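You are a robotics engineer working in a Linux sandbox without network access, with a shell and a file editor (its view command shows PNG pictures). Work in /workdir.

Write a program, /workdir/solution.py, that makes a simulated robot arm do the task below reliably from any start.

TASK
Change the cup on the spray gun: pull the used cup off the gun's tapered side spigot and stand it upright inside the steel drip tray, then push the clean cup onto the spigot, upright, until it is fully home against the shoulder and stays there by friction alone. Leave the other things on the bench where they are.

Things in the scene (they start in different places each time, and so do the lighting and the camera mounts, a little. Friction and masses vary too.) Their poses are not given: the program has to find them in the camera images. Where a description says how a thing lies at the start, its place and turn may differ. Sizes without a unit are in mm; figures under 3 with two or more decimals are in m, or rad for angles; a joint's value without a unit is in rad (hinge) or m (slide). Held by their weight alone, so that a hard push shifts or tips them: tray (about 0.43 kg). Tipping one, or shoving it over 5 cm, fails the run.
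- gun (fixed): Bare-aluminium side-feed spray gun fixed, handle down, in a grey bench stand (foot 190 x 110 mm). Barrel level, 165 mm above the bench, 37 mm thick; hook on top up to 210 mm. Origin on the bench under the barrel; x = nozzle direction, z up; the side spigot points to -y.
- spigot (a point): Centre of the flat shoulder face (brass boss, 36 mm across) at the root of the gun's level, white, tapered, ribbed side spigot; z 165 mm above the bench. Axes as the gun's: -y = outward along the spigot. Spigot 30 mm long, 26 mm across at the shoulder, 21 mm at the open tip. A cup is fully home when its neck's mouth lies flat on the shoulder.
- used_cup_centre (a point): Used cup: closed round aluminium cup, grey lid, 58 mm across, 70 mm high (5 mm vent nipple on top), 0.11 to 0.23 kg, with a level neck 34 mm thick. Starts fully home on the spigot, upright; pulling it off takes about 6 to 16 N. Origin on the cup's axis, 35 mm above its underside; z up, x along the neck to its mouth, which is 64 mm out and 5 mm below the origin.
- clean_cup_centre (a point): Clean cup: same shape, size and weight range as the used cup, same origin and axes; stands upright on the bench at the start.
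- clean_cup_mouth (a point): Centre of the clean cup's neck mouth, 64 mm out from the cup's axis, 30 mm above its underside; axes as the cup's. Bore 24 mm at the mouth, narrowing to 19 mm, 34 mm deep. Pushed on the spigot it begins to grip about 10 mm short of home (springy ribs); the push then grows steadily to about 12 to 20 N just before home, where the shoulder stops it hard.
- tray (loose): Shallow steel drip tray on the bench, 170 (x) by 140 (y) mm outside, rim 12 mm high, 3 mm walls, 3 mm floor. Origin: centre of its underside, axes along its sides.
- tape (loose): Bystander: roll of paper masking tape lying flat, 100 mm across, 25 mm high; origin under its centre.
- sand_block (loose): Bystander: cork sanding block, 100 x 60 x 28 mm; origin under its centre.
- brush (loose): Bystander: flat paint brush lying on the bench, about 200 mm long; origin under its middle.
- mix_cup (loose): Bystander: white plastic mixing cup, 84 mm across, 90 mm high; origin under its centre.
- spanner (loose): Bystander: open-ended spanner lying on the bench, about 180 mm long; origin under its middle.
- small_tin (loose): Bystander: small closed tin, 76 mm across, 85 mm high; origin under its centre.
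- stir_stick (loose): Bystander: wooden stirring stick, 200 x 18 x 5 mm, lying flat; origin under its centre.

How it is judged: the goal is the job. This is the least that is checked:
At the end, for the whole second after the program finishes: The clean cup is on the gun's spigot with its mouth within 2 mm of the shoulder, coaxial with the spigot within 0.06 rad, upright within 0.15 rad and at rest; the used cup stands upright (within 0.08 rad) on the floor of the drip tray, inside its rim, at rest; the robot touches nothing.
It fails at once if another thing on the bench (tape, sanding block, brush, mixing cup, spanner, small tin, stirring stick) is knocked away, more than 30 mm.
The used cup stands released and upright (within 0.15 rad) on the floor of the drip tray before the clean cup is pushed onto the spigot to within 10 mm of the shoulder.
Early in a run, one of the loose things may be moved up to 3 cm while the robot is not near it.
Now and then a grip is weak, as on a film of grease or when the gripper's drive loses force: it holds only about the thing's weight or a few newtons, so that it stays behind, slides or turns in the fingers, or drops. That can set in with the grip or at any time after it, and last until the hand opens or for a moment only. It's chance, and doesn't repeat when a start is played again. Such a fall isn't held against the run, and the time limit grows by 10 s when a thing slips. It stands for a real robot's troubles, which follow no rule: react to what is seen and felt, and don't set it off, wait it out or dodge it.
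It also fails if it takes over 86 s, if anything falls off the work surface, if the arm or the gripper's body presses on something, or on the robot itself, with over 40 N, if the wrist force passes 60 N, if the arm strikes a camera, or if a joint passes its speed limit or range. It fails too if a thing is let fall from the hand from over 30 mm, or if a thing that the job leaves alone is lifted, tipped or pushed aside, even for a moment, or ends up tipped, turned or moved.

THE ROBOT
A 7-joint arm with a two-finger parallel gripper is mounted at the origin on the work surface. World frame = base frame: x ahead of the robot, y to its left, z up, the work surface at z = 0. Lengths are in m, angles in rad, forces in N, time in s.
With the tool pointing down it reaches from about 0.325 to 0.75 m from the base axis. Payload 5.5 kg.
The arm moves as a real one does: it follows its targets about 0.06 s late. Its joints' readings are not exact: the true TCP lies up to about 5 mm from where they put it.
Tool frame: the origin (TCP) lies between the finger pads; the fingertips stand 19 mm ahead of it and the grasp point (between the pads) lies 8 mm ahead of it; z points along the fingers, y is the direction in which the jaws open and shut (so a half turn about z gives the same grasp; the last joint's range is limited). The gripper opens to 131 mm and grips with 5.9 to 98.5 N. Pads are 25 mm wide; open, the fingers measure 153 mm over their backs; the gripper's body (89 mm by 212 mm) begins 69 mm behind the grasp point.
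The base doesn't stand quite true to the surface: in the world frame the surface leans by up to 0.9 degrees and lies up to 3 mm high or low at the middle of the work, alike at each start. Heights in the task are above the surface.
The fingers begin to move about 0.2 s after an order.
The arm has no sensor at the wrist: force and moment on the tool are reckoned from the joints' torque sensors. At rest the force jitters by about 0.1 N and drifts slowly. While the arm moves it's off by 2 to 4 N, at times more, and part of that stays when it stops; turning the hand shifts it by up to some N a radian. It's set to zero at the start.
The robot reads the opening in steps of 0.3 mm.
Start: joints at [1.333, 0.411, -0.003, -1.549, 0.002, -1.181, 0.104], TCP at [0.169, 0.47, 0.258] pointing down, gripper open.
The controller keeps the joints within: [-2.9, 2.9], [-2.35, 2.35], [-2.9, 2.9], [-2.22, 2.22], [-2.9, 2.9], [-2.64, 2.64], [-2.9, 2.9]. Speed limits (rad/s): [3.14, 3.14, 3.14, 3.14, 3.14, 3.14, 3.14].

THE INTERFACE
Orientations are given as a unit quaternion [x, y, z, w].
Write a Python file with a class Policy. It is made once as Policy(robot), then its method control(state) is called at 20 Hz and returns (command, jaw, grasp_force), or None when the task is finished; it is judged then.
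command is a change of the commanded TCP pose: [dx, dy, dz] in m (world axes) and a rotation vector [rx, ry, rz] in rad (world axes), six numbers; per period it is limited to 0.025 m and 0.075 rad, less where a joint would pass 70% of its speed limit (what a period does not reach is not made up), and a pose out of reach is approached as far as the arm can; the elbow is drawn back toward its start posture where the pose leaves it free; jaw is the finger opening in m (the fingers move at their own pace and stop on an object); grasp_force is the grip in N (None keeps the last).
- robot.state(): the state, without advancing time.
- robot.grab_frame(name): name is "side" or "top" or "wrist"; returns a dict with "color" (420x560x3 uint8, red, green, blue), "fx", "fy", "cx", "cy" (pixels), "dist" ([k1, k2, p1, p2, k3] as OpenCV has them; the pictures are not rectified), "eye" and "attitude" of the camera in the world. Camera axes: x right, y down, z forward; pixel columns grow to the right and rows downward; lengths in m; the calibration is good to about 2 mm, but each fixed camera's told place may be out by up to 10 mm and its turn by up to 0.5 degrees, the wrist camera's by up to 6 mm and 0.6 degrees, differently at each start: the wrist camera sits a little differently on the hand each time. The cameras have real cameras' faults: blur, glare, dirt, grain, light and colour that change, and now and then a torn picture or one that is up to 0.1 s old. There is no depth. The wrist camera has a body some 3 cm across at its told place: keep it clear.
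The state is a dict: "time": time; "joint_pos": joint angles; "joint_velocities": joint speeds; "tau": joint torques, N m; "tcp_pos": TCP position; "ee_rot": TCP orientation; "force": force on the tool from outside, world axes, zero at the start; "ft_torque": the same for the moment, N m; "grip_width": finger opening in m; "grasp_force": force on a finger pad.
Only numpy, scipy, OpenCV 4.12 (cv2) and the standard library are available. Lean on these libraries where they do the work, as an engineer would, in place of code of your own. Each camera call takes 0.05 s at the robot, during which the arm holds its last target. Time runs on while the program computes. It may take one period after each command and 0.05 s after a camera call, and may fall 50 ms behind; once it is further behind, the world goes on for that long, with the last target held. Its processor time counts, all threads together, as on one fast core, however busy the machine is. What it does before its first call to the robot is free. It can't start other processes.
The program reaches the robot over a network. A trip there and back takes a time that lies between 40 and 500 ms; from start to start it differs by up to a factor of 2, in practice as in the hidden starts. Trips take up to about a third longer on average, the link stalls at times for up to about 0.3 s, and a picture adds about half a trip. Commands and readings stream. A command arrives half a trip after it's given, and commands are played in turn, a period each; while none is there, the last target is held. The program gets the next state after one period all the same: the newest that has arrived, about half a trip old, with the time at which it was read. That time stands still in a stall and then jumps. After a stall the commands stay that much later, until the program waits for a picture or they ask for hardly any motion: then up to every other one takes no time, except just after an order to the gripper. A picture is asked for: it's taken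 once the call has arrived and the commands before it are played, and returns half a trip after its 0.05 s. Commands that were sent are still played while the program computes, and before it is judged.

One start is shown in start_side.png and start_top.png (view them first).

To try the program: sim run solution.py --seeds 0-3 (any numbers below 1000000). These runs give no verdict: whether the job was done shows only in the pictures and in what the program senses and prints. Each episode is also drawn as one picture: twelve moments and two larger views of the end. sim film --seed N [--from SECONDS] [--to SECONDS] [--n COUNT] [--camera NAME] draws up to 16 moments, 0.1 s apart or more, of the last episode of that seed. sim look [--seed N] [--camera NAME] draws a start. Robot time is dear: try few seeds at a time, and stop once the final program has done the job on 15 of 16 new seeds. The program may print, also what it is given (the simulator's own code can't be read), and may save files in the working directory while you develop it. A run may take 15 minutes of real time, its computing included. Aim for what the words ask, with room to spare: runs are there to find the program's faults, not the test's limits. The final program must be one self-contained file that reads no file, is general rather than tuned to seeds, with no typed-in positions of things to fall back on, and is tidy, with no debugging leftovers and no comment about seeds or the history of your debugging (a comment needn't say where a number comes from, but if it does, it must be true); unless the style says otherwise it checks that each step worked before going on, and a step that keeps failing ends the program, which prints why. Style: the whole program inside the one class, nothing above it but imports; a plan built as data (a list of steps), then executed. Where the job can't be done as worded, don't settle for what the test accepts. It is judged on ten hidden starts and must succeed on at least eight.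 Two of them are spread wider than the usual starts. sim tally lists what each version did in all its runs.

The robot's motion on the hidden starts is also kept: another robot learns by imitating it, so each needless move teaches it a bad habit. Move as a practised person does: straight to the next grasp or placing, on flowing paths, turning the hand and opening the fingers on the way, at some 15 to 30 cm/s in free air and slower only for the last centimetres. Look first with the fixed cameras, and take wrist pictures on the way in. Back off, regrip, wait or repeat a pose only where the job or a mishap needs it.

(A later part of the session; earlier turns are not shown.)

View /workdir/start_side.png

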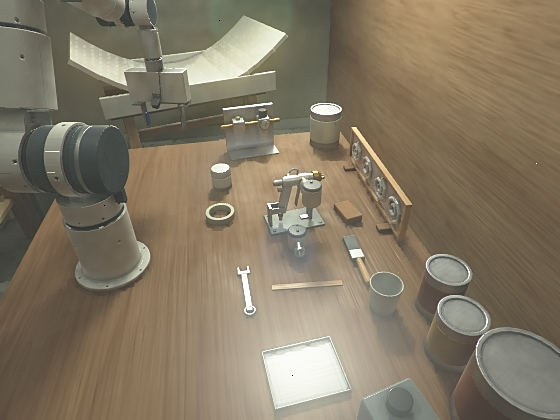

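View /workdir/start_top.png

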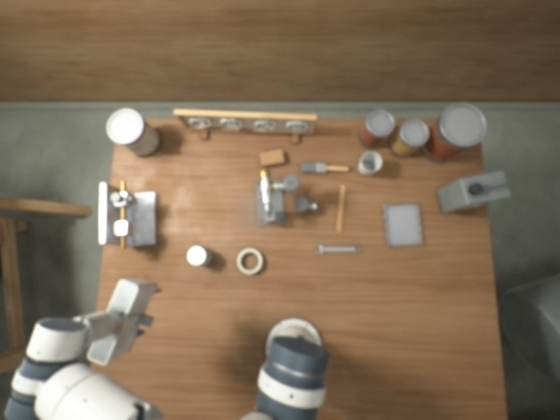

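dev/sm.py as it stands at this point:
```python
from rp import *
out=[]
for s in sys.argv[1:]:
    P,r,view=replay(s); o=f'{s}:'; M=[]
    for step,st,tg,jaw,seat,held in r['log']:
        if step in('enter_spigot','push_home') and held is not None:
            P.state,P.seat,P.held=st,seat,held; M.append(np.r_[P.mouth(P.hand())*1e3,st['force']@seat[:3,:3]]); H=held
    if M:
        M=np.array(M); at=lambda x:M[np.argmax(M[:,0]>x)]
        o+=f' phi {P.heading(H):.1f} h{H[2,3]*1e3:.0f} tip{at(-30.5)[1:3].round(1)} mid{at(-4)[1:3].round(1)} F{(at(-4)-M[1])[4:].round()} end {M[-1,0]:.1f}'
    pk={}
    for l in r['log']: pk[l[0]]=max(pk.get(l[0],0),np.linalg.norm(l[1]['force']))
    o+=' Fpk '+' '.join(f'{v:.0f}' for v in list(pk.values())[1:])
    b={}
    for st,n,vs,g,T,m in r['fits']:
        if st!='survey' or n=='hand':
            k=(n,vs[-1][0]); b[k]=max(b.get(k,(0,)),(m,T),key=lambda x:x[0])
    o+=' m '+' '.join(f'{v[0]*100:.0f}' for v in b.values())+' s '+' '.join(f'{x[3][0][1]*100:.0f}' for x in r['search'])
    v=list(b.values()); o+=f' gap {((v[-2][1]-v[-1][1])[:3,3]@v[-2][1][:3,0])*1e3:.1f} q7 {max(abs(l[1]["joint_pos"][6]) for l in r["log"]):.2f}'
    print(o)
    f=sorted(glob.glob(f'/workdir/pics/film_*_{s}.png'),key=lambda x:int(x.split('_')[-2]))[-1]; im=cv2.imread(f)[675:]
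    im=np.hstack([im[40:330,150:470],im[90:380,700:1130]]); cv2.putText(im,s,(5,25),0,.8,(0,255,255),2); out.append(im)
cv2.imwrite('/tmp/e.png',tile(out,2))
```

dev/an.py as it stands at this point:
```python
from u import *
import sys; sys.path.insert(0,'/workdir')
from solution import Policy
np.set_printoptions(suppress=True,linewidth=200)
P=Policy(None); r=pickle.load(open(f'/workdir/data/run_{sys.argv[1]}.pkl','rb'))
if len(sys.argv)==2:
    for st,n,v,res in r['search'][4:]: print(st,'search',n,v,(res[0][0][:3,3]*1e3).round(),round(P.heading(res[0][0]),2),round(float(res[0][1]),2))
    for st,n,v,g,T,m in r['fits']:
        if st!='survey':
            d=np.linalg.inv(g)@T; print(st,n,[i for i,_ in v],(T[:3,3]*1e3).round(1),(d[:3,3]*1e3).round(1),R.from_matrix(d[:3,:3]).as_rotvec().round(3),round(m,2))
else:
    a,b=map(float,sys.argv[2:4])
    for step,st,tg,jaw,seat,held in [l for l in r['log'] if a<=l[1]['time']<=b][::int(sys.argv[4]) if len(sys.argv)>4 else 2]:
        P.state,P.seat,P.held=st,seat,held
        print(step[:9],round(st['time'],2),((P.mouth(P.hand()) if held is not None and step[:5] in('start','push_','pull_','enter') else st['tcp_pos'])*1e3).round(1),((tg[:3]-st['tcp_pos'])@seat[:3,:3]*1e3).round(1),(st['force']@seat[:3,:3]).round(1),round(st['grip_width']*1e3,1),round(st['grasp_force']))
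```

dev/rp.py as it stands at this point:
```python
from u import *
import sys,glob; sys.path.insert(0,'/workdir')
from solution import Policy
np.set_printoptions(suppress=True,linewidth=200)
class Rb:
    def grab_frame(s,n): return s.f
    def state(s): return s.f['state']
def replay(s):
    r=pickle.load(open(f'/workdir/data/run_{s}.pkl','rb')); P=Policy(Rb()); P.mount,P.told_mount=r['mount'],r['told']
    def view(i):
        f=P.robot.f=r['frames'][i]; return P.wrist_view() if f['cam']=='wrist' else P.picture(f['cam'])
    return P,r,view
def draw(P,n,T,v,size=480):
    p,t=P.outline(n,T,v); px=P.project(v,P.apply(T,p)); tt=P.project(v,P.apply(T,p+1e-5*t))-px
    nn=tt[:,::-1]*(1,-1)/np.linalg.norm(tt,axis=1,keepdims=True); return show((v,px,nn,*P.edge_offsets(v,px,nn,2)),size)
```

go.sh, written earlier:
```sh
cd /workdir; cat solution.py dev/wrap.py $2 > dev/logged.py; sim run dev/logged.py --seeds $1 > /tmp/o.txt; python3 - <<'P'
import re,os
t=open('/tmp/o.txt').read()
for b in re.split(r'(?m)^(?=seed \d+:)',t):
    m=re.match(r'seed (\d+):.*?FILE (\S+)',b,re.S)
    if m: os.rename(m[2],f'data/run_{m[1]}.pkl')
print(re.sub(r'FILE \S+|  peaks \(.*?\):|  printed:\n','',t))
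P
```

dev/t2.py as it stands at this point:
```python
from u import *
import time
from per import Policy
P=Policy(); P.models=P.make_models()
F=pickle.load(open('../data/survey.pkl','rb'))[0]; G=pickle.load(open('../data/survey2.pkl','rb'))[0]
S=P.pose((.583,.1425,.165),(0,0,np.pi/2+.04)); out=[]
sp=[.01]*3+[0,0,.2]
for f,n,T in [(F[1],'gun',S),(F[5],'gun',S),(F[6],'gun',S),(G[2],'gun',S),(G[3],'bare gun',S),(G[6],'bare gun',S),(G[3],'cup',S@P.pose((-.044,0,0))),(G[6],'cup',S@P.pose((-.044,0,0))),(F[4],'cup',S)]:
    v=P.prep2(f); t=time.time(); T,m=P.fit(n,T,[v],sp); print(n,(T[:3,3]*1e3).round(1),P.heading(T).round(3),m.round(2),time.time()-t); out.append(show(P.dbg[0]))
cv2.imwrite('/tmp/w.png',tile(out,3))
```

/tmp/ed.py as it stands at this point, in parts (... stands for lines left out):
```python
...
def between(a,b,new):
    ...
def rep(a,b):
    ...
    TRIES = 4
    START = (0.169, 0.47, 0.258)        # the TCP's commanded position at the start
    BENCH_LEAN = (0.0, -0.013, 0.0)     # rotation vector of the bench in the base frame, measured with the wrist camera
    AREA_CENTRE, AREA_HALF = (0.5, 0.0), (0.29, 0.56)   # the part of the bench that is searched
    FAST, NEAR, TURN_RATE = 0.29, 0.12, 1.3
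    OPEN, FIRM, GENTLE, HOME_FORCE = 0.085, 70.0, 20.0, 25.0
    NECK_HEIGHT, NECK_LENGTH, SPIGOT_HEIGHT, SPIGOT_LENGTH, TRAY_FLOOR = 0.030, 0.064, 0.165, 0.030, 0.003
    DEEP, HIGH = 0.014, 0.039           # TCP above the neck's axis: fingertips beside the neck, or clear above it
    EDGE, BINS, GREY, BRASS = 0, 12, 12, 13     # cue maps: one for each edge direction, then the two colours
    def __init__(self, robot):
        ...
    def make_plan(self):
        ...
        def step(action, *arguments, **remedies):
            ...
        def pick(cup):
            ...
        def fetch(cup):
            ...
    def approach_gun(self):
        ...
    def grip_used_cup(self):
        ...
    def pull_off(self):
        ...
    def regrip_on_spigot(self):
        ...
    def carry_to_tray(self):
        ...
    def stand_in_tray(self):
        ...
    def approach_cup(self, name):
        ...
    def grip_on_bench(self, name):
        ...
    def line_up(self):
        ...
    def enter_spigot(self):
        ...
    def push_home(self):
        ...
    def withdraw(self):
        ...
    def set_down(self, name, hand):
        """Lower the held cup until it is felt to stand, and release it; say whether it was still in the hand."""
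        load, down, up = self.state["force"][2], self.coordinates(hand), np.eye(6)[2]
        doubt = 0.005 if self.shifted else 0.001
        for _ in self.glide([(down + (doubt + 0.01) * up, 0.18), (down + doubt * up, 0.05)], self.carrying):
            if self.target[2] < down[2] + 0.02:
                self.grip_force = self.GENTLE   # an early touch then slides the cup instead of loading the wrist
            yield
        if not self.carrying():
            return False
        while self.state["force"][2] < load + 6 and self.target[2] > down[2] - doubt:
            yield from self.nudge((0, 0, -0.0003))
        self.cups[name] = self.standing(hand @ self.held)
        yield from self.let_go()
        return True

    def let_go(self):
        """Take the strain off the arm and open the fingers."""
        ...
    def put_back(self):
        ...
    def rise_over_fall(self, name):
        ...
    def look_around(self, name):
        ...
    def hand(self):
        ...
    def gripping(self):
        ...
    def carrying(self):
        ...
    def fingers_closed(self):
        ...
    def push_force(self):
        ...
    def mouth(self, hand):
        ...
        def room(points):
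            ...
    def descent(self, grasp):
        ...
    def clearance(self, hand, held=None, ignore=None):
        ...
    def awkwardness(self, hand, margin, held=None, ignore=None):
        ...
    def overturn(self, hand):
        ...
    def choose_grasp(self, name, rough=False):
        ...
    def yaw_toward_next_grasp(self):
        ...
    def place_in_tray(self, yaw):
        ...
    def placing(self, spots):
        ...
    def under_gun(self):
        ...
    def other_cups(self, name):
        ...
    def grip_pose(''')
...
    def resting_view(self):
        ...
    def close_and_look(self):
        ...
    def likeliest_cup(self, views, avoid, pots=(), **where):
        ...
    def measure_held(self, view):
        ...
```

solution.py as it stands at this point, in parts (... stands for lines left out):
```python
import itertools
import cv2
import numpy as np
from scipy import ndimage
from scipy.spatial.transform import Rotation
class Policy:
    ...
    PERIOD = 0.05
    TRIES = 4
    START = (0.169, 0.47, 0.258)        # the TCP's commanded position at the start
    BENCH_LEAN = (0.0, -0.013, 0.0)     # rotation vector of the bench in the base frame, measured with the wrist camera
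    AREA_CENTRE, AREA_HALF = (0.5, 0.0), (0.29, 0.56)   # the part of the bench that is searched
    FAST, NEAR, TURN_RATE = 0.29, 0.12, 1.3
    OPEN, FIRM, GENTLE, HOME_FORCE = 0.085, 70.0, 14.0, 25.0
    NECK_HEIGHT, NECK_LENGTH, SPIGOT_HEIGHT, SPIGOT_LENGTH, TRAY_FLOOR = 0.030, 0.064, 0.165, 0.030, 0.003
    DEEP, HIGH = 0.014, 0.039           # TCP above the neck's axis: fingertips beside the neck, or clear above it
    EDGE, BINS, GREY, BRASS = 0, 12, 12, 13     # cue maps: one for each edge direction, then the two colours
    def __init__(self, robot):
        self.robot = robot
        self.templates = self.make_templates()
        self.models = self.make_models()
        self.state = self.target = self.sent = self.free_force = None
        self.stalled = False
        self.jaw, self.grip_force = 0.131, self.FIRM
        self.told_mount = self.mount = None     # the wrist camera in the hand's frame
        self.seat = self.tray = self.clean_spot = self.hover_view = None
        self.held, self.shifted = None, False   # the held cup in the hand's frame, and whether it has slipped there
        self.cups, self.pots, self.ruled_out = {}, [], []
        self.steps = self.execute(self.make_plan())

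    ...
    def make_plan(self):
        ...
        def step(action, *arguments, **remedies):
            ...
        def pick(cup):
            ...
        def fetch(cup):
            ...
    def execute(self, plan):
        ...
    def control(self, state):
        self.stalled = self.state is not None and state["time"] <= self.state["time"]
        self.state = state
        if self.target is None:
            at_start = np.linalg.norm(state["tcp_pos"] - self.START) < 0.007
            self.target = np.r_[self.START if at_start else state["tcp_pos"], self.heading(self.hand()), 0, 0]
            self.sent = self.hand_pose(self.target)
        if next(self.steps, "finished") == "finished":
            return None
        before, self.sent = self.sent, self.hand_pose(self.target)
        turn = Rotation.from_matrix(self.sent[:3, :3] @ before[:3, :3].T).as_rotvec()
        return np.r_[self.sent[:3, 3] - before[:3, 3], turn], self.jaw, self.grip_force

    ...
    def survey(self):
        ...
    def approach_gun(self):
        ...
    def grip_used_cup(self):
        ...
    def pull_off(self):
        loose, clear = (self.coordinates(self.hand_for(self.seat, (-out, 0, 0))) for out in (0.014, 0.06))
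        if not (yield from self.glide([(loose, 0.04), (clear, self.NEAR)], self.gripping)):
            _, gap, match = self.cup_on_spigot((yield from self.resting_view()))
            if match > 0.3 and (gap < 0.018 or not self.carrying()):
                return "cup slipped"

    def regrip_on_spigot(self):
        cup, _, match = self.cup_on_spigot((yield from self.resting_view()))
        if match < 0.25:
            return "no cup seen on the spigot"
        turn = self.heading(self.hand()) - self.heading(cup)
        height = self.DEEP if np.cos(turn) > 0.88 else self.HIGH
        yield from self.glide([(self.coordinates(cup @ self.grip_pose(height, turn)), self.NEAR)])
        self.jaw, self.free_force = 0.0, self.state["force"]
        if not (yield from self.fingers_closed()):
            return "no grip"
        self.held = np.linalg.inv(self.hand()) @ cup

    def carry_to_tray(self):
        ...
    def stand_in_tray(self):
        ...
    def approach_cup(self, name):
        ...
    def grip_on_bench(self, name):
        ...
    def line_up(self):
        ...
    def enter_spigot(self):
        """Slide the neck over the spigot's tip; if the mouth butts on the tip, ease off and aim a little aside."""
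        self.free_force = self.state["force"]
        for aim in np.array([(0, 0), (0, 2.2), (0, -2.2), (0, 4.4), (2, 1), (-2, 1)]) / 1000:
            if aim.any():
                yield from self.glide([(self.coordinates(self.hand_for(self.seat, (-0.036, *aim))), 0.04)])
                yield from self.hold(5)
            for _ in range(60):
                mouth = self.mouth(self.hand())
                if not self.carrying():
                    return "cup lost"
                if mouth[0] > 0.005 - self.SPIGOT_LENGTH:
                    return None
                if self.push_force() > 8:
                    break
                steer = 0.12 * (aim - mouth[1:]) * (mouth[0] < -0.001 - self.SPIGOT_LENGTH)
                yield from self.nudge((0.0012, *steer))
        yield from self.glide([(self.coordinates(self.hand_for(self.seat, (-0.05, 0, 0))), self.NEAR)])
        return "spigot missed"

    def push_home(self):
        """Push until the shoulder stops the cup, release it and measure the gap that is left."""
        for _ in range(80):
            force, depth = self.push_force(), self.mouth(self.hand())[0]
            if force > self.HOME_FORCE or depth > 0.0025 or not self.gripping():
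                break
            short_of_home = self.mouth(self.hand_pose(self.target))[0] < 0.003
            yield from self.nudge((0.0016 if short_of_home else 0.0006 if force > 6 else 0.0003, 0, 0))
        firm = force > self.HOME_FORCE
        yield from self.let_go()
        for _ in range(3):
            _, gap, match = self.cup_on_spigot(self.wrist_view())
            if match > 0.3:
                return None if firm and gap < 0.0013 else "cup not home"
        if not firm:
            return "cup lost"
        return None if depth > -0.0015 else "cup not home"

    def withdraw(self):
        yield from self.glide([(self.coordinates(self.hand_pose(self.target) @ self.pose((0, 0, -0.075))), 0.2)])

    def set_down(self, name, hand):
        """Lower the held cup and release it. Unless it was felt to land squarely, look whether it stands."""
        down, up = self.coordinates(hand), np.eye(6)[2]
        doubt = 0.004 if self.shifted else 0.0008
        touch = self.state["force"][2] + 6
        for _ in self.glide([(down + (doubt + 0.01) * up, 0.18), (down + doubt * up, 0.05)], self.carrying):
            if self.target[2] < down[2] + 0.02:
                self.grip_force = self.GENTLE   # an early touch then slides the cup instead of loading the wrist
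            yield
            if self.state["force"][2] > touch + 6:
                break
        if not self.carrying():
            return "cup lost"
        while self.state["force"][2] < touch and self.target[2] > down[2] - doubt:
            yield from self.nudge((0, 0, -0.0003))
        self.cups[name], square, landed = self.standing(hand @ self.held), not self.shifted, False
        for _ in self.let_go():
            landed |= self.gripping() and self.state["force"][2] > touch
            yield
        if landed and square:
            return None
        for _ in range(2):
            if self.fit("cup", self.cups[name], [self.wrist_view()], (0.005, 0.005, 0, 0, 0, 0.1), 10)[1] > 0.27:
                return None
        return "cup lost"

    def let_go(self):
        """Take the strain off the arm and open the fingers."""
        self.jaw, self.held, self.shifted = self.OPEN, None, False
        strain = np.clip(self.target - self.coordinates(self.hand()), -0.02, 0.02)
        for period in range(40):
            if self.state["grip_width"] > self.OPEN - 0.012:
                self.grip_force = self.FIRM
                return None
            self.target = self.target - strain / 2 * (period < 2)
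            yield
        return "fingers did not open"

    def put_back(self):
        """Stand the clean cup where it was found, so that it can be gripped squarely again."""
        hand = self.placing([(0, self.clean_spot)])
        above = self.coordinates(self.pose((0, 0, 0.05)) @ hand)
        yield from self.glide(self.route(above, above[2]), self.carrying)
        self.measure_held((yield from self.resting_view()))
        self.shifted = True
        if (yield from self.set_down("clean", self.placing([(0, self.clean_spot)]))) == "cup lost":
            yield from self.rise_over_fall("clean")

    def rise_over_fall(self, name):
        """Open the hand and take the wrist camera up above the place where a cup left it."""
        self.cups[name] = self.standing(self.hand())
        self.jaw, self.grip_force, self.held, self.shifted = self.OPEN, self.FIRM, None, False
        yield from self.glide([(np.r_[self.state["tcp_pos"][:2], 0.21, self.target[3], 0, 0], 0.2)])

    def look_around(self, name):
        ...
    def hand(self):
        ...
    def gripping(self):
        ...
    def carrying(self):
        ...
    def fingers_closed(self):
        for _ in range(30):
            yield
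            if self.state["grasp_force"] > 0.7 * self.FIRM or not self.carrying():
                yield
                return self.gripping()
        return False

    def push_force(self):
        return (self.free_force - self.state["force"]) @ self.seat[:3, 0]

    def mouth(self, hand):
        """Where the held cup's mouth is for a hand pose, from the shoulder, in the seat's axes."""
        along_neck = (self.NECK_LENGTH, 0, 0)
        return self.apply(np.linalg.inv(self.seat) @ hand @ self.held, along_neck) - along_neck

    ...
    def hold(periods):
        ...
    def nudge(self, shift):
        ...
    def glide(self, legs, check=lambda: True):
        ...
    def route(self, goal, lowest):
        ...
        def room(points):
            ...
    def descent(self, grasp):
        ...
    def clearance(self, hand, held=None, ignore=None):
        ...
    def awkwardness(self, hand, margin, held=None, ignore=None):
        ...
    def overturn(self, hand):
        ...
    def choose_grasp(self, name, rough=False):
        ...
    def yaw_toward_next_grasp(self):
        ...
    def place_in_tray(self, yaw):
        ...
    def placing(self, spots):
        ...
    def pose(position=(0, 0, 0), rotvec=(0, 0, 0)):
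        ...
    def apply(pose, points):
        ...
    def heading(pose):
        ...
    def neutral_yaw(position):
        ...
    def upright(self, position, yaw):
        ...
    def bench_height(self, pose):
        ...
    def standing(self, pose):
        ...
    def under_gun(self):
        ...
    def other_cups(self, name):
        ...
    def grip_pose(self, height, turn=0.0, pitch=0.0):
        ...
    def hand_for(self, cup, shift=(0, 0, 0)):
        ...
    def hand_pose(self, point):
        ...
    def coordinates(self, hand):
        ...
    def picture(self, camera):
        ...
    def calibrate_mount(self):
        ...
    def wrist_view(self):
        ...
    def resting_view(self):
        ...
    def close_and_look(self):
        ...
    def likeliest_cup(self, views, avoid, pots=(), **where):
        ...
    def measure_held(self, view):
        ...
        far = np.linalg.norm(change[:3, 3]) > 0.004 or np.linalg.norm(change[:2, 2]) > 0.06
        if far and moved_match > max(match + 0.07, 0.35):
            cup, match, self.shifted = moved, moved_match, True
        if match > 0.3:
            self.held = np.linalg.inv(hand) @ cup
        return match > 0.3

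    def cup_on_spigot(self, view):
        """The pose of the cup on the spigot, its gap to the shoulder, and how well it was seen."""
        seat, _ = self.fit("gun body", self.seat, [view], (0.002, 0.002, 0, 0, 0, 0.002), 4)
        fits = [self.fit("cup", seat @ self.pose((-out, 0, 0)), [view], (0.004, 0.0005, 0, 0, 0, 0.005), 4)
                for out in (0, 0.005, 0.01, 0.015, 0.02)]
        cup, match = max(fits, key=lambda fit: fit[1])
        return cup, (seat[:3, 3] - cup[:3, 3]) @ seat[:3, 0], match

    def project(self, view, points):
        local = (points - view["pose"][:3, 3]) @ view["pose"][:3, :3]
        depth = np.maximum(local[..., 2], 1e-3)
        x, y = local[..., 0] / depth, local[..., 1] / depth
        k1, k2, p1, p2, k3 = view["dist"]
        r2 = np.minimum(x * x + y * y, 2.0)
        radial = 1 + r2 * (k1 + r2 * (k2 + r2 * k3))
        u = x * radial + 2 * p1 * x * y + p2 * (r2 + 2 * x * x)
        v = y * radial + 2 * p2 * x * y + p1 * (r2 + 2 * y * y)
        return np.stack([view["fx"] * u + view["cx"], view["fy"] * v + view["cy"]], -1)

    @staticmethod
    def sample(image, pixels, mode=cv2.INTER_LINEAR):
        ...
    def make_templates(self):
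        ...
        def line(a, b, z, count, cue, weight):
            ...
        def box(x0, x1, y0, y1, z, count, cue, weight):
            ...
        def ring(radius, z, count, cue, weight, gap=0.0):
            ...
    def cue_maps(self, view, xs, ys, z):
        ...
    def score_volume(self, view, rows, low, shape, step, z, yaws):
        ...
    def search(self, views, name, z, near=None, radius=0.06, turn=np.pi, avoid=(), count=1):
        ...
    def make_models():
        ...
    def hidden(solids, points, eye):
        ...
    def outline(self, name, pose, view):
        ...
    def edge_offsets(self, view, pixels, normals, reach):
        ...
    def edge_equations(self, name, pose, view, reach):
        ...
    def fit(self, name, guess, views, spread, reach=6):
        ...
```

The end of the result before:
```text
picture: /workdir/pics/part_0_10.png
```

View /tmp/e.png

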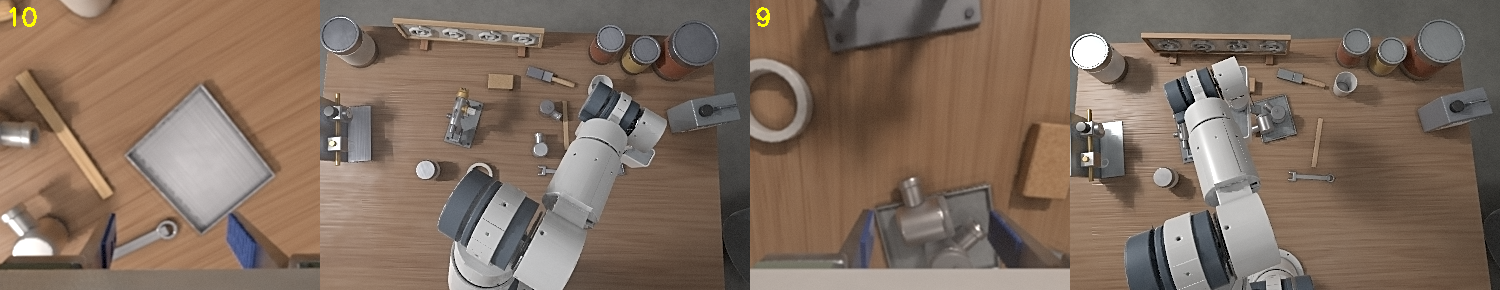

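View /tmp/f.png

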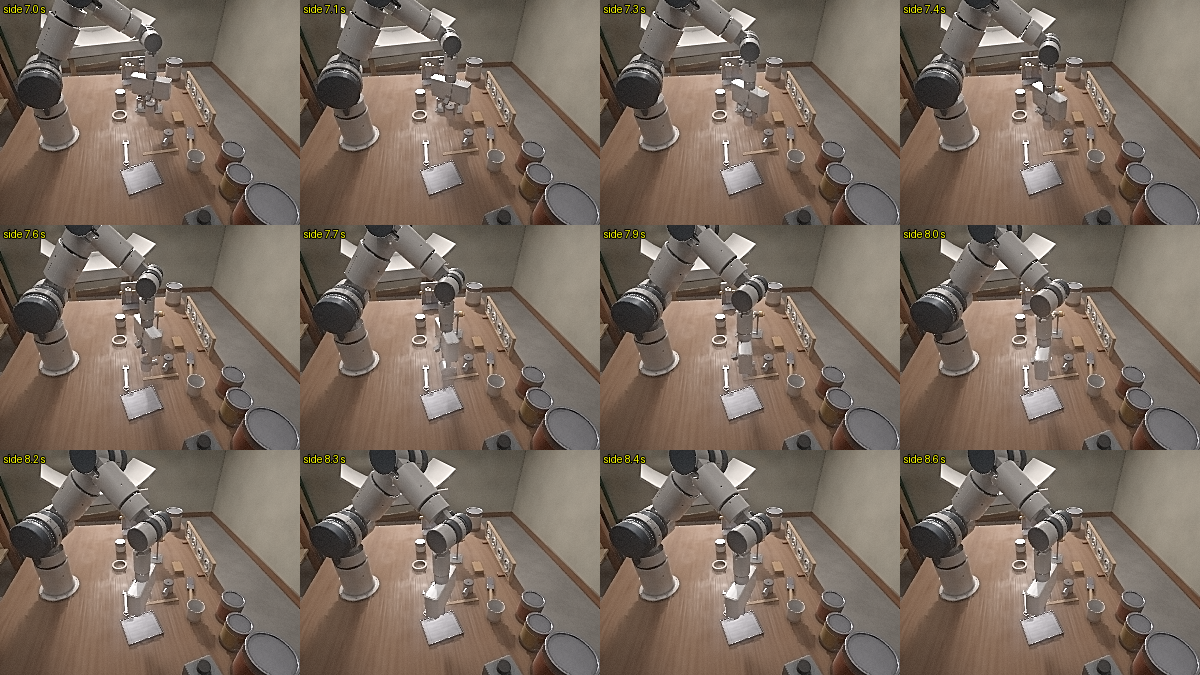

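```bash
cd /workdir; cat /tmp/h.py - > /tmp/ed2.py <<'E'
rep('''        if next(self.steps''','''        if self.gripping():
            self.last_felt = self.hand()
        if next(self.steps''')
rep("self.sent = self.free_force = None","self.sent = self.free_force = self.last_felt = None")
rep("self.cups[name] = self.standing(self.hand())","self.cups[name] = self.standing(self.last_felt)")
rep('''        yield from self.glide([(np.r_[self.state["tcp_pos"][:2], 0.21, self.target[3], 0, 0], 0.2)])
''','''        yield from self.glide(self.route(np.r_[self.last_felt[:2, 3], 0.2, self.target[3], 0, 0], 0.125))
''')
open('solution.py','w').write(t)
E
python3 /tmp/ed2.py
(cat dev/inj.py; echo "FAULTS={('line_up',1):(0,9,.061),('line_up',2):(14,15,.0585),('enter_spigot',1):(1,.005,'aim'),('push_home',1):(9,999,.0595)}") > /tmp/i2.py
bash dev/go.sh 10 /tmp/i1.py; bash dev/go.sh 9 /tmp/i2.py; python3 dev/sm.py 10 9
```

View /tmp/e.png

```text
seed 10: ran (20.67 s, 1.5 s of it while the program computed)
 {'wrist_N': 8.72, 'joint_speed': 0.33}
    carry_to_tray: cup lost (try 1 of 4)
    approach_cup: no upright cup there (try 1 of 4)
    approach_cup: no upright cup there (try 2 of 4)
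    look_around: no upright cup in sight (try 1 of 4)
    look_around: no upright cup in sight (try 2 of 4)
    look_around: no upright cup in sight (try 3 of 4)
    look_around: no upright cup in sight (try 4 of 4)
    Stopped at look_around: no upright cup in sight.
    Stopped at approach_cup: no upright cup there.
    Stopped at carry_to_tray: cup lost.
     survey@0.0 approach_gun@0.9 grip_used_cup@3.5 pull_off@5.1 carry_to_tray@6.2 rise_over_fall@8.0 look_around@9.1 approach_cup@9.7 look_around@13.1 approach_cup@13.5 look_around@15.8 look_around@16.1 look_around@17.0 look_around@17.9
seed 10 drawn, picture: /workdir/pics/film_39_10.png
1 run

seed 9: ran (36.22 s, 0.92 s of it while the program computed)
 {'wrist_N': 37.29, 'joint_speed': 0.35}
    line_up: cup lost (try 1 of 4)
    push_home: cup not home (try 1 of 4)
    push_home: cup not home (try 2 of 4)
    push_home: cup not home (try 3 of 4)
    push_home: cup not home (try 4 of 4)
    Stopped at push_home: cup not home.
     survey@0.0 approach_gun@0.7 grip_used_cup@3.1 pull_off@4.4 carry_to_tray@5.5 stand_in_tray@6.8 approach_cup@8.1 grip_on_bench@10.1 line_up@11.5 rise_over_fall@12.4 look_around@13.1 approach_cup@13.5 grip_on_bench@14.6 line_up@15.9 enter_spigot@18.8 push_home@23.9 let_go@25.6 regrip_on_spigot@25.6 push_home@27.0 let_go@29.3 regrip_on_spigot@29.3 push_home@30.6 let_go@32.2 regrip_on_spigot@32.2 push_home@33.5
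seed 9 drawn, picture: /workdir/pics/film_40_9.png
1 run

10: Fpk 3 5 9 4 4 3 4 m 93 63 54 36 29 29 28 26 36 35 17 34 17 37 18 35 18 s 71 90 85 81 80 70 52 57 58 60 70 69 61 68 61 68 60 68 61 gap 100.2 q7 1.62
9: phi -0.0 h13 tip[0.1 0.6] mid[-0.5  5.3] F[-0.  4.] end -2.8 Fpk 5 5 5 7 13 7 5 11 10 6 19 37 5 m 95 61 54 46 61 47 74 59 45 36 59 51 53 52 50 50 31 49 32 48 29 49 29 48 28 48 30 48 31 s 59 81 83 76 76 74 89 87 89 gap 1.6 q7 1.34
```

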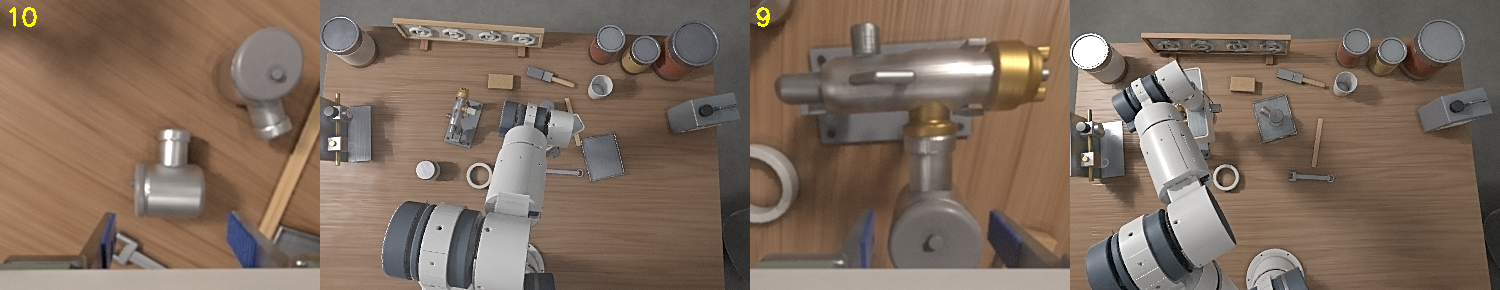

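```bash
cd /workdir; python3 dev/an.py 9 | grep -E '^line_up' | awk 'NR<3||$NF>.5'|head; python3 dev/an.py 9 18.8 29 5; cd dev; python3 -c "
from rp import *
P,r,view=replay(9); b={}
for f in r['fits']:
  if f[0] in('push_home','line_up') and f[1]=='cup': k=f[2][0][0]; b[k]=max(b.get(k,f),f,key=lambda f:f[5])
cv2.imwrite('/tmp/w.png',tile([draw(P,'cup',f[4],view(k),480) for k,f in list(b.items())[:4]],4))"
```

View /tmp/w.png

```text
line_up bare gun [11] [579.7 222.8 169.3] [-0.7 -0.4  0. ] [ 0.     0.    -0.001] 0.36
line_up cup [11] [587.4 179.5 169.4] [-0.5  0.3  0. ] [ 0.    -0.     0.012] 0.57
line_up cup [11] [587.5 179.5 167.7] [-0.6  0.3 -1.7] [-0.     0.011  0.009] 0.59
enter_spi 18.84 [-43.    0.9   4.5] [ 2.5  0.3 -0.1] [ 1.7 -0.2 -4.3] 57.0 70
enter_spi 19.08 [-38.4   1.    3.3] [ 3.9 -0.2 -1.3] [-0.4  0.2 -4. ] 57.0 70
enter_spi 19.32 [-32.5   0.8   0.9] [ 4.  -0.7  0.2] [-0.6 -0.8 -4.6] 57.0 70
enter_spi 19.59 [-29.9  -0.4   0.2] [4.6 0.3 0.5] [-10.9   1.4  -3.5] 57.0 70
enter_spi 19.84 [-29.9  -0.5   0.2] [-2.7  0.8  1.3] [-8.4  0.8 -4.2] 57.0 70
enter_spi 20.08 [-34.   -0.4   1.4] [-2.   0.4  0.8] [ 0.1  0.  -5. ] 57.0 70
enter_spi 20.33 [-35.2  -0.4   1.7] [-0.8  0.4  0.6] [ 0.7 -0.4 -5. ] 57.0 70
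enter_spi 20.58 [-34.6  -0.8   1.7] [4.6 1.1 0.8] [-0.4 -0.1 -4.4] 57.0 70
enter_spi 20.83 [-29.9  -0.7   1.9] [4.6 1.2 0.4] [-7.7 -1.6 -4.5] 57.0 70
enter_spi 21.07 [-29.8  -0.7   1.9] [-0.9  0.8 -2.2] [-12.3  -1.9  -4. ] 57.0 70
enter_spi 21.33 [-29.9   0.2   0.6] [-6.1 -0.3 -2.9] [-3.2 -1.  -3.4] 57.0 70
enter_spi 21.59 [-33.   -0.5  -2.3] [-3.   0.6  0.1] [ 1.3 -1.2 -3.9] 57.0 70
enter_spi 21.84 [-36.6   0.1  -3.3] [ 5.4 -0.3  1.5] [ 2.3 -0.6 -4.7] 57.0 70
enter_spi 22.07 [-33.1  -1.1  -2.5] [7.9 1.6 1.1] [ 1.4 -0.6 -4.4] 57.0 70
enter_spi 22.33 [-29.8  -1.2  -2. ] [7.8 1.4 0.4] [-8.6 -2.1 -5.7] 57.0 70
enter_spi 22.59 [-29.7  -1.2  -2. ] [0.6 1.1 2.9] [-16.7  -3.1  -5.7] 57.0 70
enter_spi 22.82 [-29.7  -0.4  -1.2] [-6.   0.2  5. ] [-10.4  -2.4  -5.7] 57.0 70
enter_spi 23.09 [-31.8   0.7   0. ] [-4.2 -0.5  4.4] [ 1.6  0.1 -4.2] 57.0 70
enter_spi 23.32 [-34.9  -0.2   2.7] [2.5 0.3 2.5] [ 2.2 -0.  -4.3] 57.0 70
enter_spi 23.59 [-35.8  -0.9   4.4] [9.3 1.2 1.2] [ 1.2 -0.2 -4.6] 57.0 70
enter_spi 23.83 [-27.8  -0.4   5.9] [ 7.4  1.  -0.4] [-0.4  1.6 -2.9] 57.0 70
push_home 24.08 [-21.   -0.3   7.1] [ 8.2  1.  -1.5] [-1.5  1.9 -2.2] 57.0 70
push_home 24.34 [-13.8  -0.    6.7] [ 9.   0.7 -1.2] [-2.4  3.1  0.4] 57.0 70
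push_home 24.58 [-6.4 -0.6  5.4] [9.6 1.1 0. ] [-4.1 -1.5 -3. ] 57.9 6
push_home 24.82 [579.5 225.8 181.6] [0.9 0.4 0.2] [ 0.2  0.4 -1.3] 59.4 0
push_home 25.08 [578.9 228.2 181.6] [-2.5 -0.2  0. ] [ 0.2  1.3 -1.3] 59.4 0
regrip_on 25.33 [578.6 227.3 181.1] [-1.7 -0.7  0.5] [ 0.7  1.3 -0.9] 75.7 0
regrip_on 26.07 [580.2 225.9 181.4] [-1.8  1.   0.8] [ 0.4  1.5 -1.2] 84.9 0
regrip_on 26.37 [580.1 225.7 181.2] [-4.8  1.5  2.1] [ 0.8  1.4 -1.1] 84.9 0
regrip_on 26.61 [581.1 221.2 181.4] [-0.2  1.8  1.9] [ 0.8  1.  -1.9] 84.9 0
regrip_on 26.86 [581.  221.1 181.4] [-0.1  1.6  1.9] [ 1.2  1.2 -1.8] 72.2 0
push_home 27.11 [-2.   0.4  0.3] [5.1 1.1 1.1] [ 2.3  0.3 -4.9] 57.0 70
push_home 27.36 [-1.9  0.8  0.8] [6.4 0.7 0.6] [-4.4 -3.8 -5.9] 57.0 70
push_home 27.61 [0.7 1.1 0.9] [6.2 0.3 0.3] [-6.1 -8.  -7.5] 57.0 70
push_home 27.87 [0.7 1.1 1.2] [ 9.1  0.2 -0. ] [-10.3  -9.  -10.9] 57.0 70
push_home 28.12 [0.8 1.1 1.5] [12.   0.  -0.6] [-17.3  -9.8 -15.3] 57.0 70
push_home 28.36 [0.8 1.1 1.9] [15.  -0.1 -1.2] [-22.9 -10.4 -18.1] 57.0 70
push_home 28.59 [578.6 223.5 185.1] [-0.  -0.1 -0.3] [-28.2 -10.7 -20.7] 57.0 70
push_home 28.86 [578.7 223.1 185.1] [ 0.4 -0.1 -0.4] [  1.1  -6.1 -17.7] 57.0 70
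```

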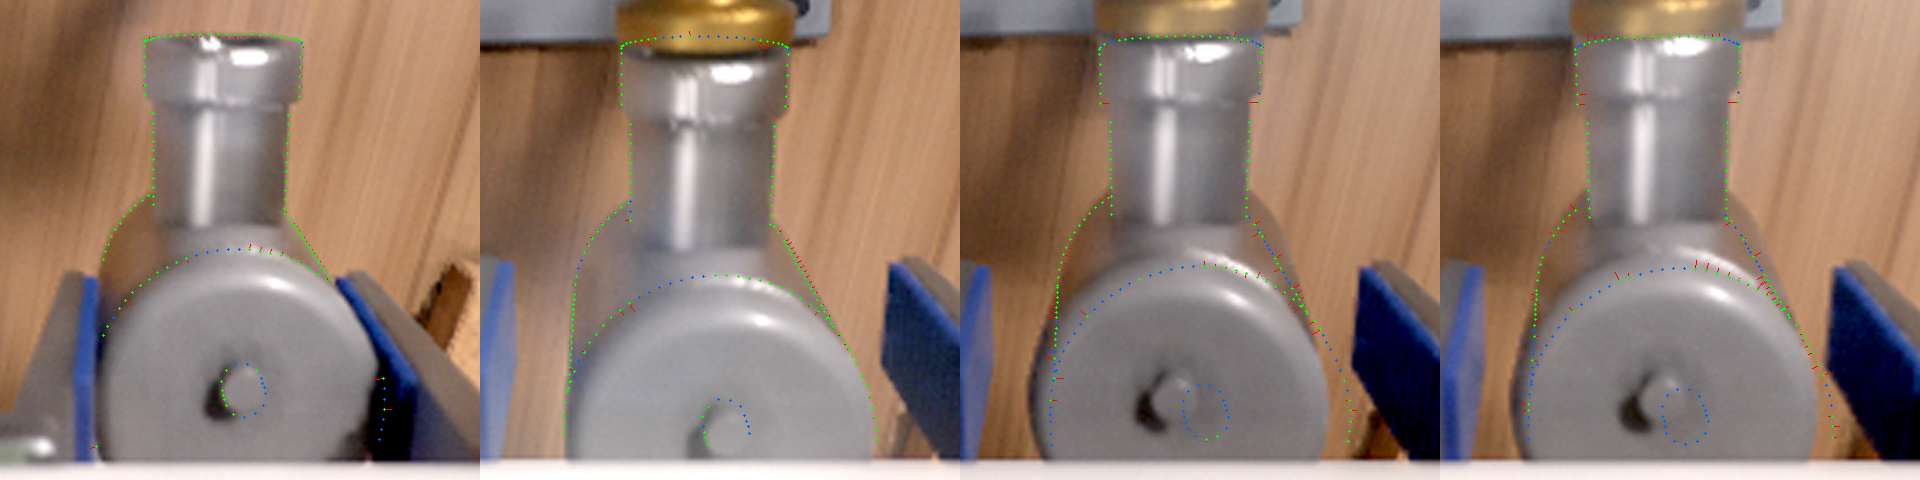

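```bash
cd /workdir; cat /tmp/h.py - > /tmp/ed2.py <<'E'
between("    def push_home","    def withdraw",'''    def push_home(self):
        """Push, yielding sideways, until the shoulder stops the cup; release it and look how it sits."""
        for _ in range(80):
            force, depth = self.contact_force(), self.mouth(self.hand())[0]
            firm = -force[0] > self.HOME_FORCE
            if firm or depth > 0.003 or not self.gripping():
                break
            short_of_home = self.mouth(self.hand_pose(self.target))[0] < 0.003
            advance = 0.0016 if short_of_home else 0.0006 if -force[0] > 6 else 0.0003
            yield from self.nudge((advance, *(2.5e-5 * (force[1:] - force[1:].clip(-2, 2)))))
        yield from self.relax()     # a finger that springs aside as the hand opens would roll the cup
        for _ in range(8):
            if np.linalg.norm(self.contact_force()) < 12:
                break
            yield
        yield from self.let_go()
        for _ in range(3):
            gap, roll, match = self.cup_on_spigot(self.wrist_view())
            if match > 0.3:
                return None if firm and gap < 0.0013 and abs(roll) < 0.08 else "cup not home"
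        if not firm:
            return "cup lost"
        return None if depth > -0.0015 else "cup not home"

''')
between("    def let_go","    def put_back",'''    def relax(self):
        """Take the strain off the arm by drawing its target back to where it is."""
        for self.target in np.linspace(self.target, self.coordinates(self.hand()), 3)[1:]:
            yield

    def let_go(self):
        self.jaw, self.held, self.shifted = self.OPEN, None, False
        for _ in range(40):
            if self.state["grip_width"] > self.OPEN - 0.012:
                self.grip_force = self.FIRM
                return None
            yield
        return "fingers did not open"

''')
rep("for _ in self.let_go():","for _ in itertools.chain(self.relax() if self.state[\"force\"][2] > touch else (), self.let_go()):")
rep('''        self.cups[name], square, landed = self.standing(hand @ self.held), not self.shifted, False
        for _ in itertools.chain(self.relax() if self.state["force"][2] > touch else (), self.let_go()):
''','''        self.cups[name] = self.standing(hand @ self.held)
        square, landed = not self.shifted, self.state["force"][2] > touch
        if landed:
            yield from self.relax()
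        for _ in self.let_go():
''')
rep('''    def push_force(self):
        return (self.free_force - self.state["force"]) @ self.seat[:3, 0]
''','''    def contact_force(self):
        """The force on the hand since it was last free, in the seat's axes."""
        return (self.state["force"] - self.free_force) @ self.seat[:3, :3]
''')
rep("if self.push_force() > 8:","if self.contact_force()[0] < -8:")
between("    def cup_on_spigot","    def project",'''    def cup_on_spigot(self, view):
        """The gap between a cup on the spigot and the shoulder, the cup's roll, and how well it was seen."""
        seat, _ = self.fit("gun body", self.seat, [view], (0.002, 0.002, 0, 0, 0, 0.002), 4)
        cup, match = seat, 0
        for roll, out in itertools.product((0, -0.15, 0.15), np.arange(0, 0.021, 0.004)):
            found = self.fit("cup", seat @ self.pose((-out, 0, 0), (roll, 0, 0)), [view],
                             (0.003, 0.0005, 0.1 * out, 0.05, 2 * out, 0.005), 4)
            if found[1] > match:
                cup, match = found
            if match > 0.45 and out > 0.01:
                break
        on_seat = np.linalg.inv(seat) @ cup
        return -on_seat[0, 3], on_seat[2, 1], match

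''')
rep("_, gap, match = self.cup_on_spigot((yield","gap, _, match = self.cup_on_spigot((yield")
rep("cup, _, match = self.cup_on_spigot((yield","gap, _, match = self.cup_on_spigot((yield")
rep('''        turn = self.heading(self.hand()) - self.heading(cup)
''','''        cup = self.seat @ self.pose((-max(gap, 0), 0, 0))
        turn = self.heading(self.hand()) - self.heading(cup)
''')
open('solution.py','w').write(t)
t=open('dev/sm.py').read()
t=t.replace("q7 {max","roll {(np.linalg.inv(v[-2][1])@v[-1][1])[2,1]:.3f} q7 {max")
open('dev/sm.py','w').write(t)
E
python3 /tmp/ed2.py
(cat dev/inj.py; echo "FAULTS={('line_up',1):(14,17,.0582),('push_home',1):(9,999,.0595)}") > /tmp/i2.py
bash dev/go.sh 9 /tmp/i2.py; bash dev/go.sh 20-27 | grep -v drawn;  python3 dev/sm.py 9 20 21 22 23 24 25 26 27
```

View /tmp/e.png

```text
seed 9: ran (23.73 s, 1.94 s of it while the program computed)
 {'wrist_N': 20.34, 'joint_speed': 0.55}
    line_up: cup lost (try 1 of 4)
    approach_cup: no upright cup there (try 1 of 4)
    approach_cup: no upright cup there (try 2 of 4)
    look_around: no upright cup in sight (try 1 of 4)
    look_around: no upright cup in sight (try 2 of 4)
    look_around: no upright cup in sight (try 3 of 4)
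    look_around: no upright cup in sight (try 4 of 4)
    Stopped at look_around: no upright cup in sight.
    Stopped at approach_cup: no upright cup there.
    Stopped at line_up: cup lost.
     survey@0.0 approach_gun@0.9 grip_used_cup@3.2 pull_off@4.6 carry_to_tray@5.6 stand_in_tray@6.9 approach_cup@8.7 grip_on_bench@10.8 line_up@12.1 rise_over_fall@13.5 look_around@14.2 approach_cup@14.7 look_around@16.9 approach_cup@17.3 look_around@19.1 look_around@19.4 look_around@20.2 look_around@21.1
seed 9 drawn, picture: /workdir/pics/film_41_9.png
1 run

seed 20: ran (19.98 s, 0.36 s of it while the program computed)
 {'wrist_N': 27.52, 'joint_speed': 0.42}
     survey@0.0 approach_gun@0.9 grip_used_cup@3.6 pull_off@5.0 carry_to_tray@6.0 stand_in_tray@7.2 approach_cup@8.9 grip_on_bench@10.7 line_up@12.4 enter_spigot@14.5 push_home@15.4 withdraw@17.9
seed 21: ran (19.97 s, 0.55 s of it while the program computed)
 {'wrist_N': 29.49, 'joint_speed': 0.35}
     survey@0.0 approach_gun@0.9 grip_used_cup@3.8 pull_off@5.2 carry_to_tray@6.3 stand_in_tray@7.3 approach_cup@9.0 grip_on_bench@10.7 line_up@12.1 enter_spigot@14.1 push_home@15.1 withdraw@17.7
seed 22: ran (36.27 s, 0.68 s of it while the program computed)
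 {'wrist_N': 32.93, 'joint_speed': 0.36}
    push_home: cup not home (try 1 of 4)
    push_home: cup not home (try 2 of 4)
    push_home: cup not home (try 3 of 4)
    push_home: cup not home (try 4 of 4)
    Stopped at push_home: cup not home.
     survey@0.0 approach_gun@1.0 grip_used_cup@3.6 pull_off@5.1 carry_to_tray@6.1 stand_in_tray@7.9 approach_cup@9.5 grip_on_bench@13.6 line_up@15.0 enter_spigot@20.4 push_home@21.4 let_go@24.7 regrip_on_spigot@24.7 push_home@25.9 let_go@27.8 regrip_on_spigot@27.8 push_home@29.2 let_go@31.4 regrip_on_spigot@31.4 push_home@32.8
seed 23: ran (21.1 s, 0.42 s of it while the program computed)
 {'wrist_N': 28.65, 'joint_speed': 0.35}
     survey@0.0 approach_gun@0.9 grip_used_cup@3.6 pull_off@5.0 carry_to_tray@6.0 stand_in_tray@8.0 approach_cup@9.7 grip_on_bench@11.9 line_up@13.5 enter_spigot@15.3 push_home@16.2 withdraw@19.0
seed 24: ran (20.16 s, 0.63 s of it while the program computed)
 {'wrist_N': 25.97, 'joint_speed': 0.35}
     survey@0.0 approach_gun@0.8 grip_used_cup@3.0 pull_off@4.4 carry_to_tray@5.5 stand_in_tray@6.8 approach_cup@8.7 grip_on_bench@10.5 line_up@12.0 enter_spigot@14.7 push_home@15.6 withdraw@18.1
seed 25: ran (24.62 s, 0.81 s of it while the program computed)
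 {'wrist_N': 28.9, 'joint_speed': 0.28}
    push_home: cup not home (try 1 of 4)
     survey@0.0 approach_gun@0.8 grip_used_cup@3.0 pull_off@4.4 carry_to_tray@5.4 stand_in_tray@6.7 approach_cup@8.6 grip_on_bench@11.4 line_up@12.8 enter_spigot@15.8 push_home@16.7 let_go@19.1 regrip_on_spigot@19.1 push_home@20.6 withdraw@22.4
seed 26: ran (21.04 s, 0.82 s of it while the program computed)
 {'wrist_N': 29.67, 'joint_speed': 0.37}
     survey@0.0 approach_gun@0.8 grip_used_cup@3.2 pull_off@4.6 carry_to_tray@5.6 stand_in_tray@7.8 approach_cup@9.7 grip_on_bench@12.5 line_up@13.8 enter_spigot@15.4 push_home@16.4 withdraw@18.9
seed 27: ran (29.65 s, 0.42 s of it while the program computed)
 {'wrist_N': 24.6, 'joint_speed': 0.49}
    line_up: cup slipped (try 1 of 4)
     survey@0.0 approach_gun@0.9 grip_used_cup@3.5 pull_off@4.8 carry_to_tray@5.8 stand_in_tray@8.2 approach_cup@9.8 grip_on_bench@12.0 line_up@13.5 put_back@15.6 approach_cup@19.9 grip_on_bench@20.9 line_up@22.3 enter_spigot@24.3 push_home@25.2 withdraw@27.6
8 run

9: Fpk 5 4 8 7 19 6 14 8 5 5 m 96 60 55 45 62 46 33 34 40 41 27 24 31 27 24 28 24 26 30 29 s 59 81 83 76 76 75 88 68 52 45 57 57 56 55 59 55 58 56 59 56 59 gap 150.3 roll -0.000 q7 1.34
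20: phi 0.1 h12 tip[ 1.4 -1.3] mid[ 0.1 -0.2] F[3. 4.] end 0.5 Fpk 12 6 6 6 19 6 5 12 2 27 3 m 83 59 54 54 72 62 49 58 53 54 s 69 83 83 70 74 80 87 gap -1.1 roll -0.000 q7 2.40
21: phi -0.0 h14 tip[ 0.2 -0.1] mid[ 0.7 -0.3] F[ 2. -0.] end -0.0 Fpk 4 4 10 3 16 10 7 9 4 28 5 m 95 56 52 56 62 55 47 52 54 44 s 68 79 80 65 74 74 83 gap 1.2 roll 0.016 q7 2.07
22: phi 0.3 h12 tip[-0.3 -0.1] mid[ 0.4 -0.1] F[-1.  1.] end -1.2 Fpk 4 4 7 4 34 4 4 4 4 34 4 m 92 61 54 49 68 56 47 63 51 52 51 54 51 55 51 57 53 55 54 55 51 55 s 68 89 79 78 73 78 88 gap 1.6 roll -0.001 q7 2.50
23: phi -0.4 h13 tip[ 2.2 -1.4] mid[-1.3  1.9] F[1. 2.] end 0.4 Fpk 4 4 7 9 19 6 5 7 4 29 4 m 86 58 53 55 73 60 38 59 50 51 s 69 84 85 61 75 75 88 gap -0.3 roll 0.030 q7 2.14
24: phi 0.6 h38 tip[ 0.  -0.2] mid[ 0.2 -0.1] F[4. 3.] end -0.1 Fpk 5 4 7 5 13 4 4 10 3 28 4 m 93 55 48 43 64 65 44 62 57 69 s 66 87 84 74 77 79 80 gap 0.2 roll 0.031 q7 2.47
25: phi 0.0 h13 tip[ 0.4 -0.1] mid[ 0.8 -0.4] F[ 1. -1.] end -1.6 Fpk 5 5 7 6 19 5 6 5 3 29 3 4 m 93 59 49 52 69 55 33 55 46 42 44 41 46 42 s 72 87 80 77 77 80 86 gap -0.4 roll 0.002 q7 2.54
26: phi -0.3 h13 tip[ 0.2 -0. ] mid[ 0.5 -0.4] F[ 1. -0.] end -0.5 Fpk 5 4 11 6 11 5 6 7 6 29 5 m 97 54 47 44 76 51 40 62 47 62 s 64 90 83 58 57 72 79 gap 0.2 roll 0.008 q7 2.14
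27: phi 0.1 h13 tip[ 1. -1.] mid[0.2 0.6] F[ 1. -1.] end -0.3 Fpk 5 3 7 5 18 7 6 10 18 3 25 4 m 96 66 58 52 76 63 43 59 67 62 73 61 44 61 52 56 s 69 89 80 80 77 76 85 87 gap -0.7 roll 0.009 q7 2.63
```

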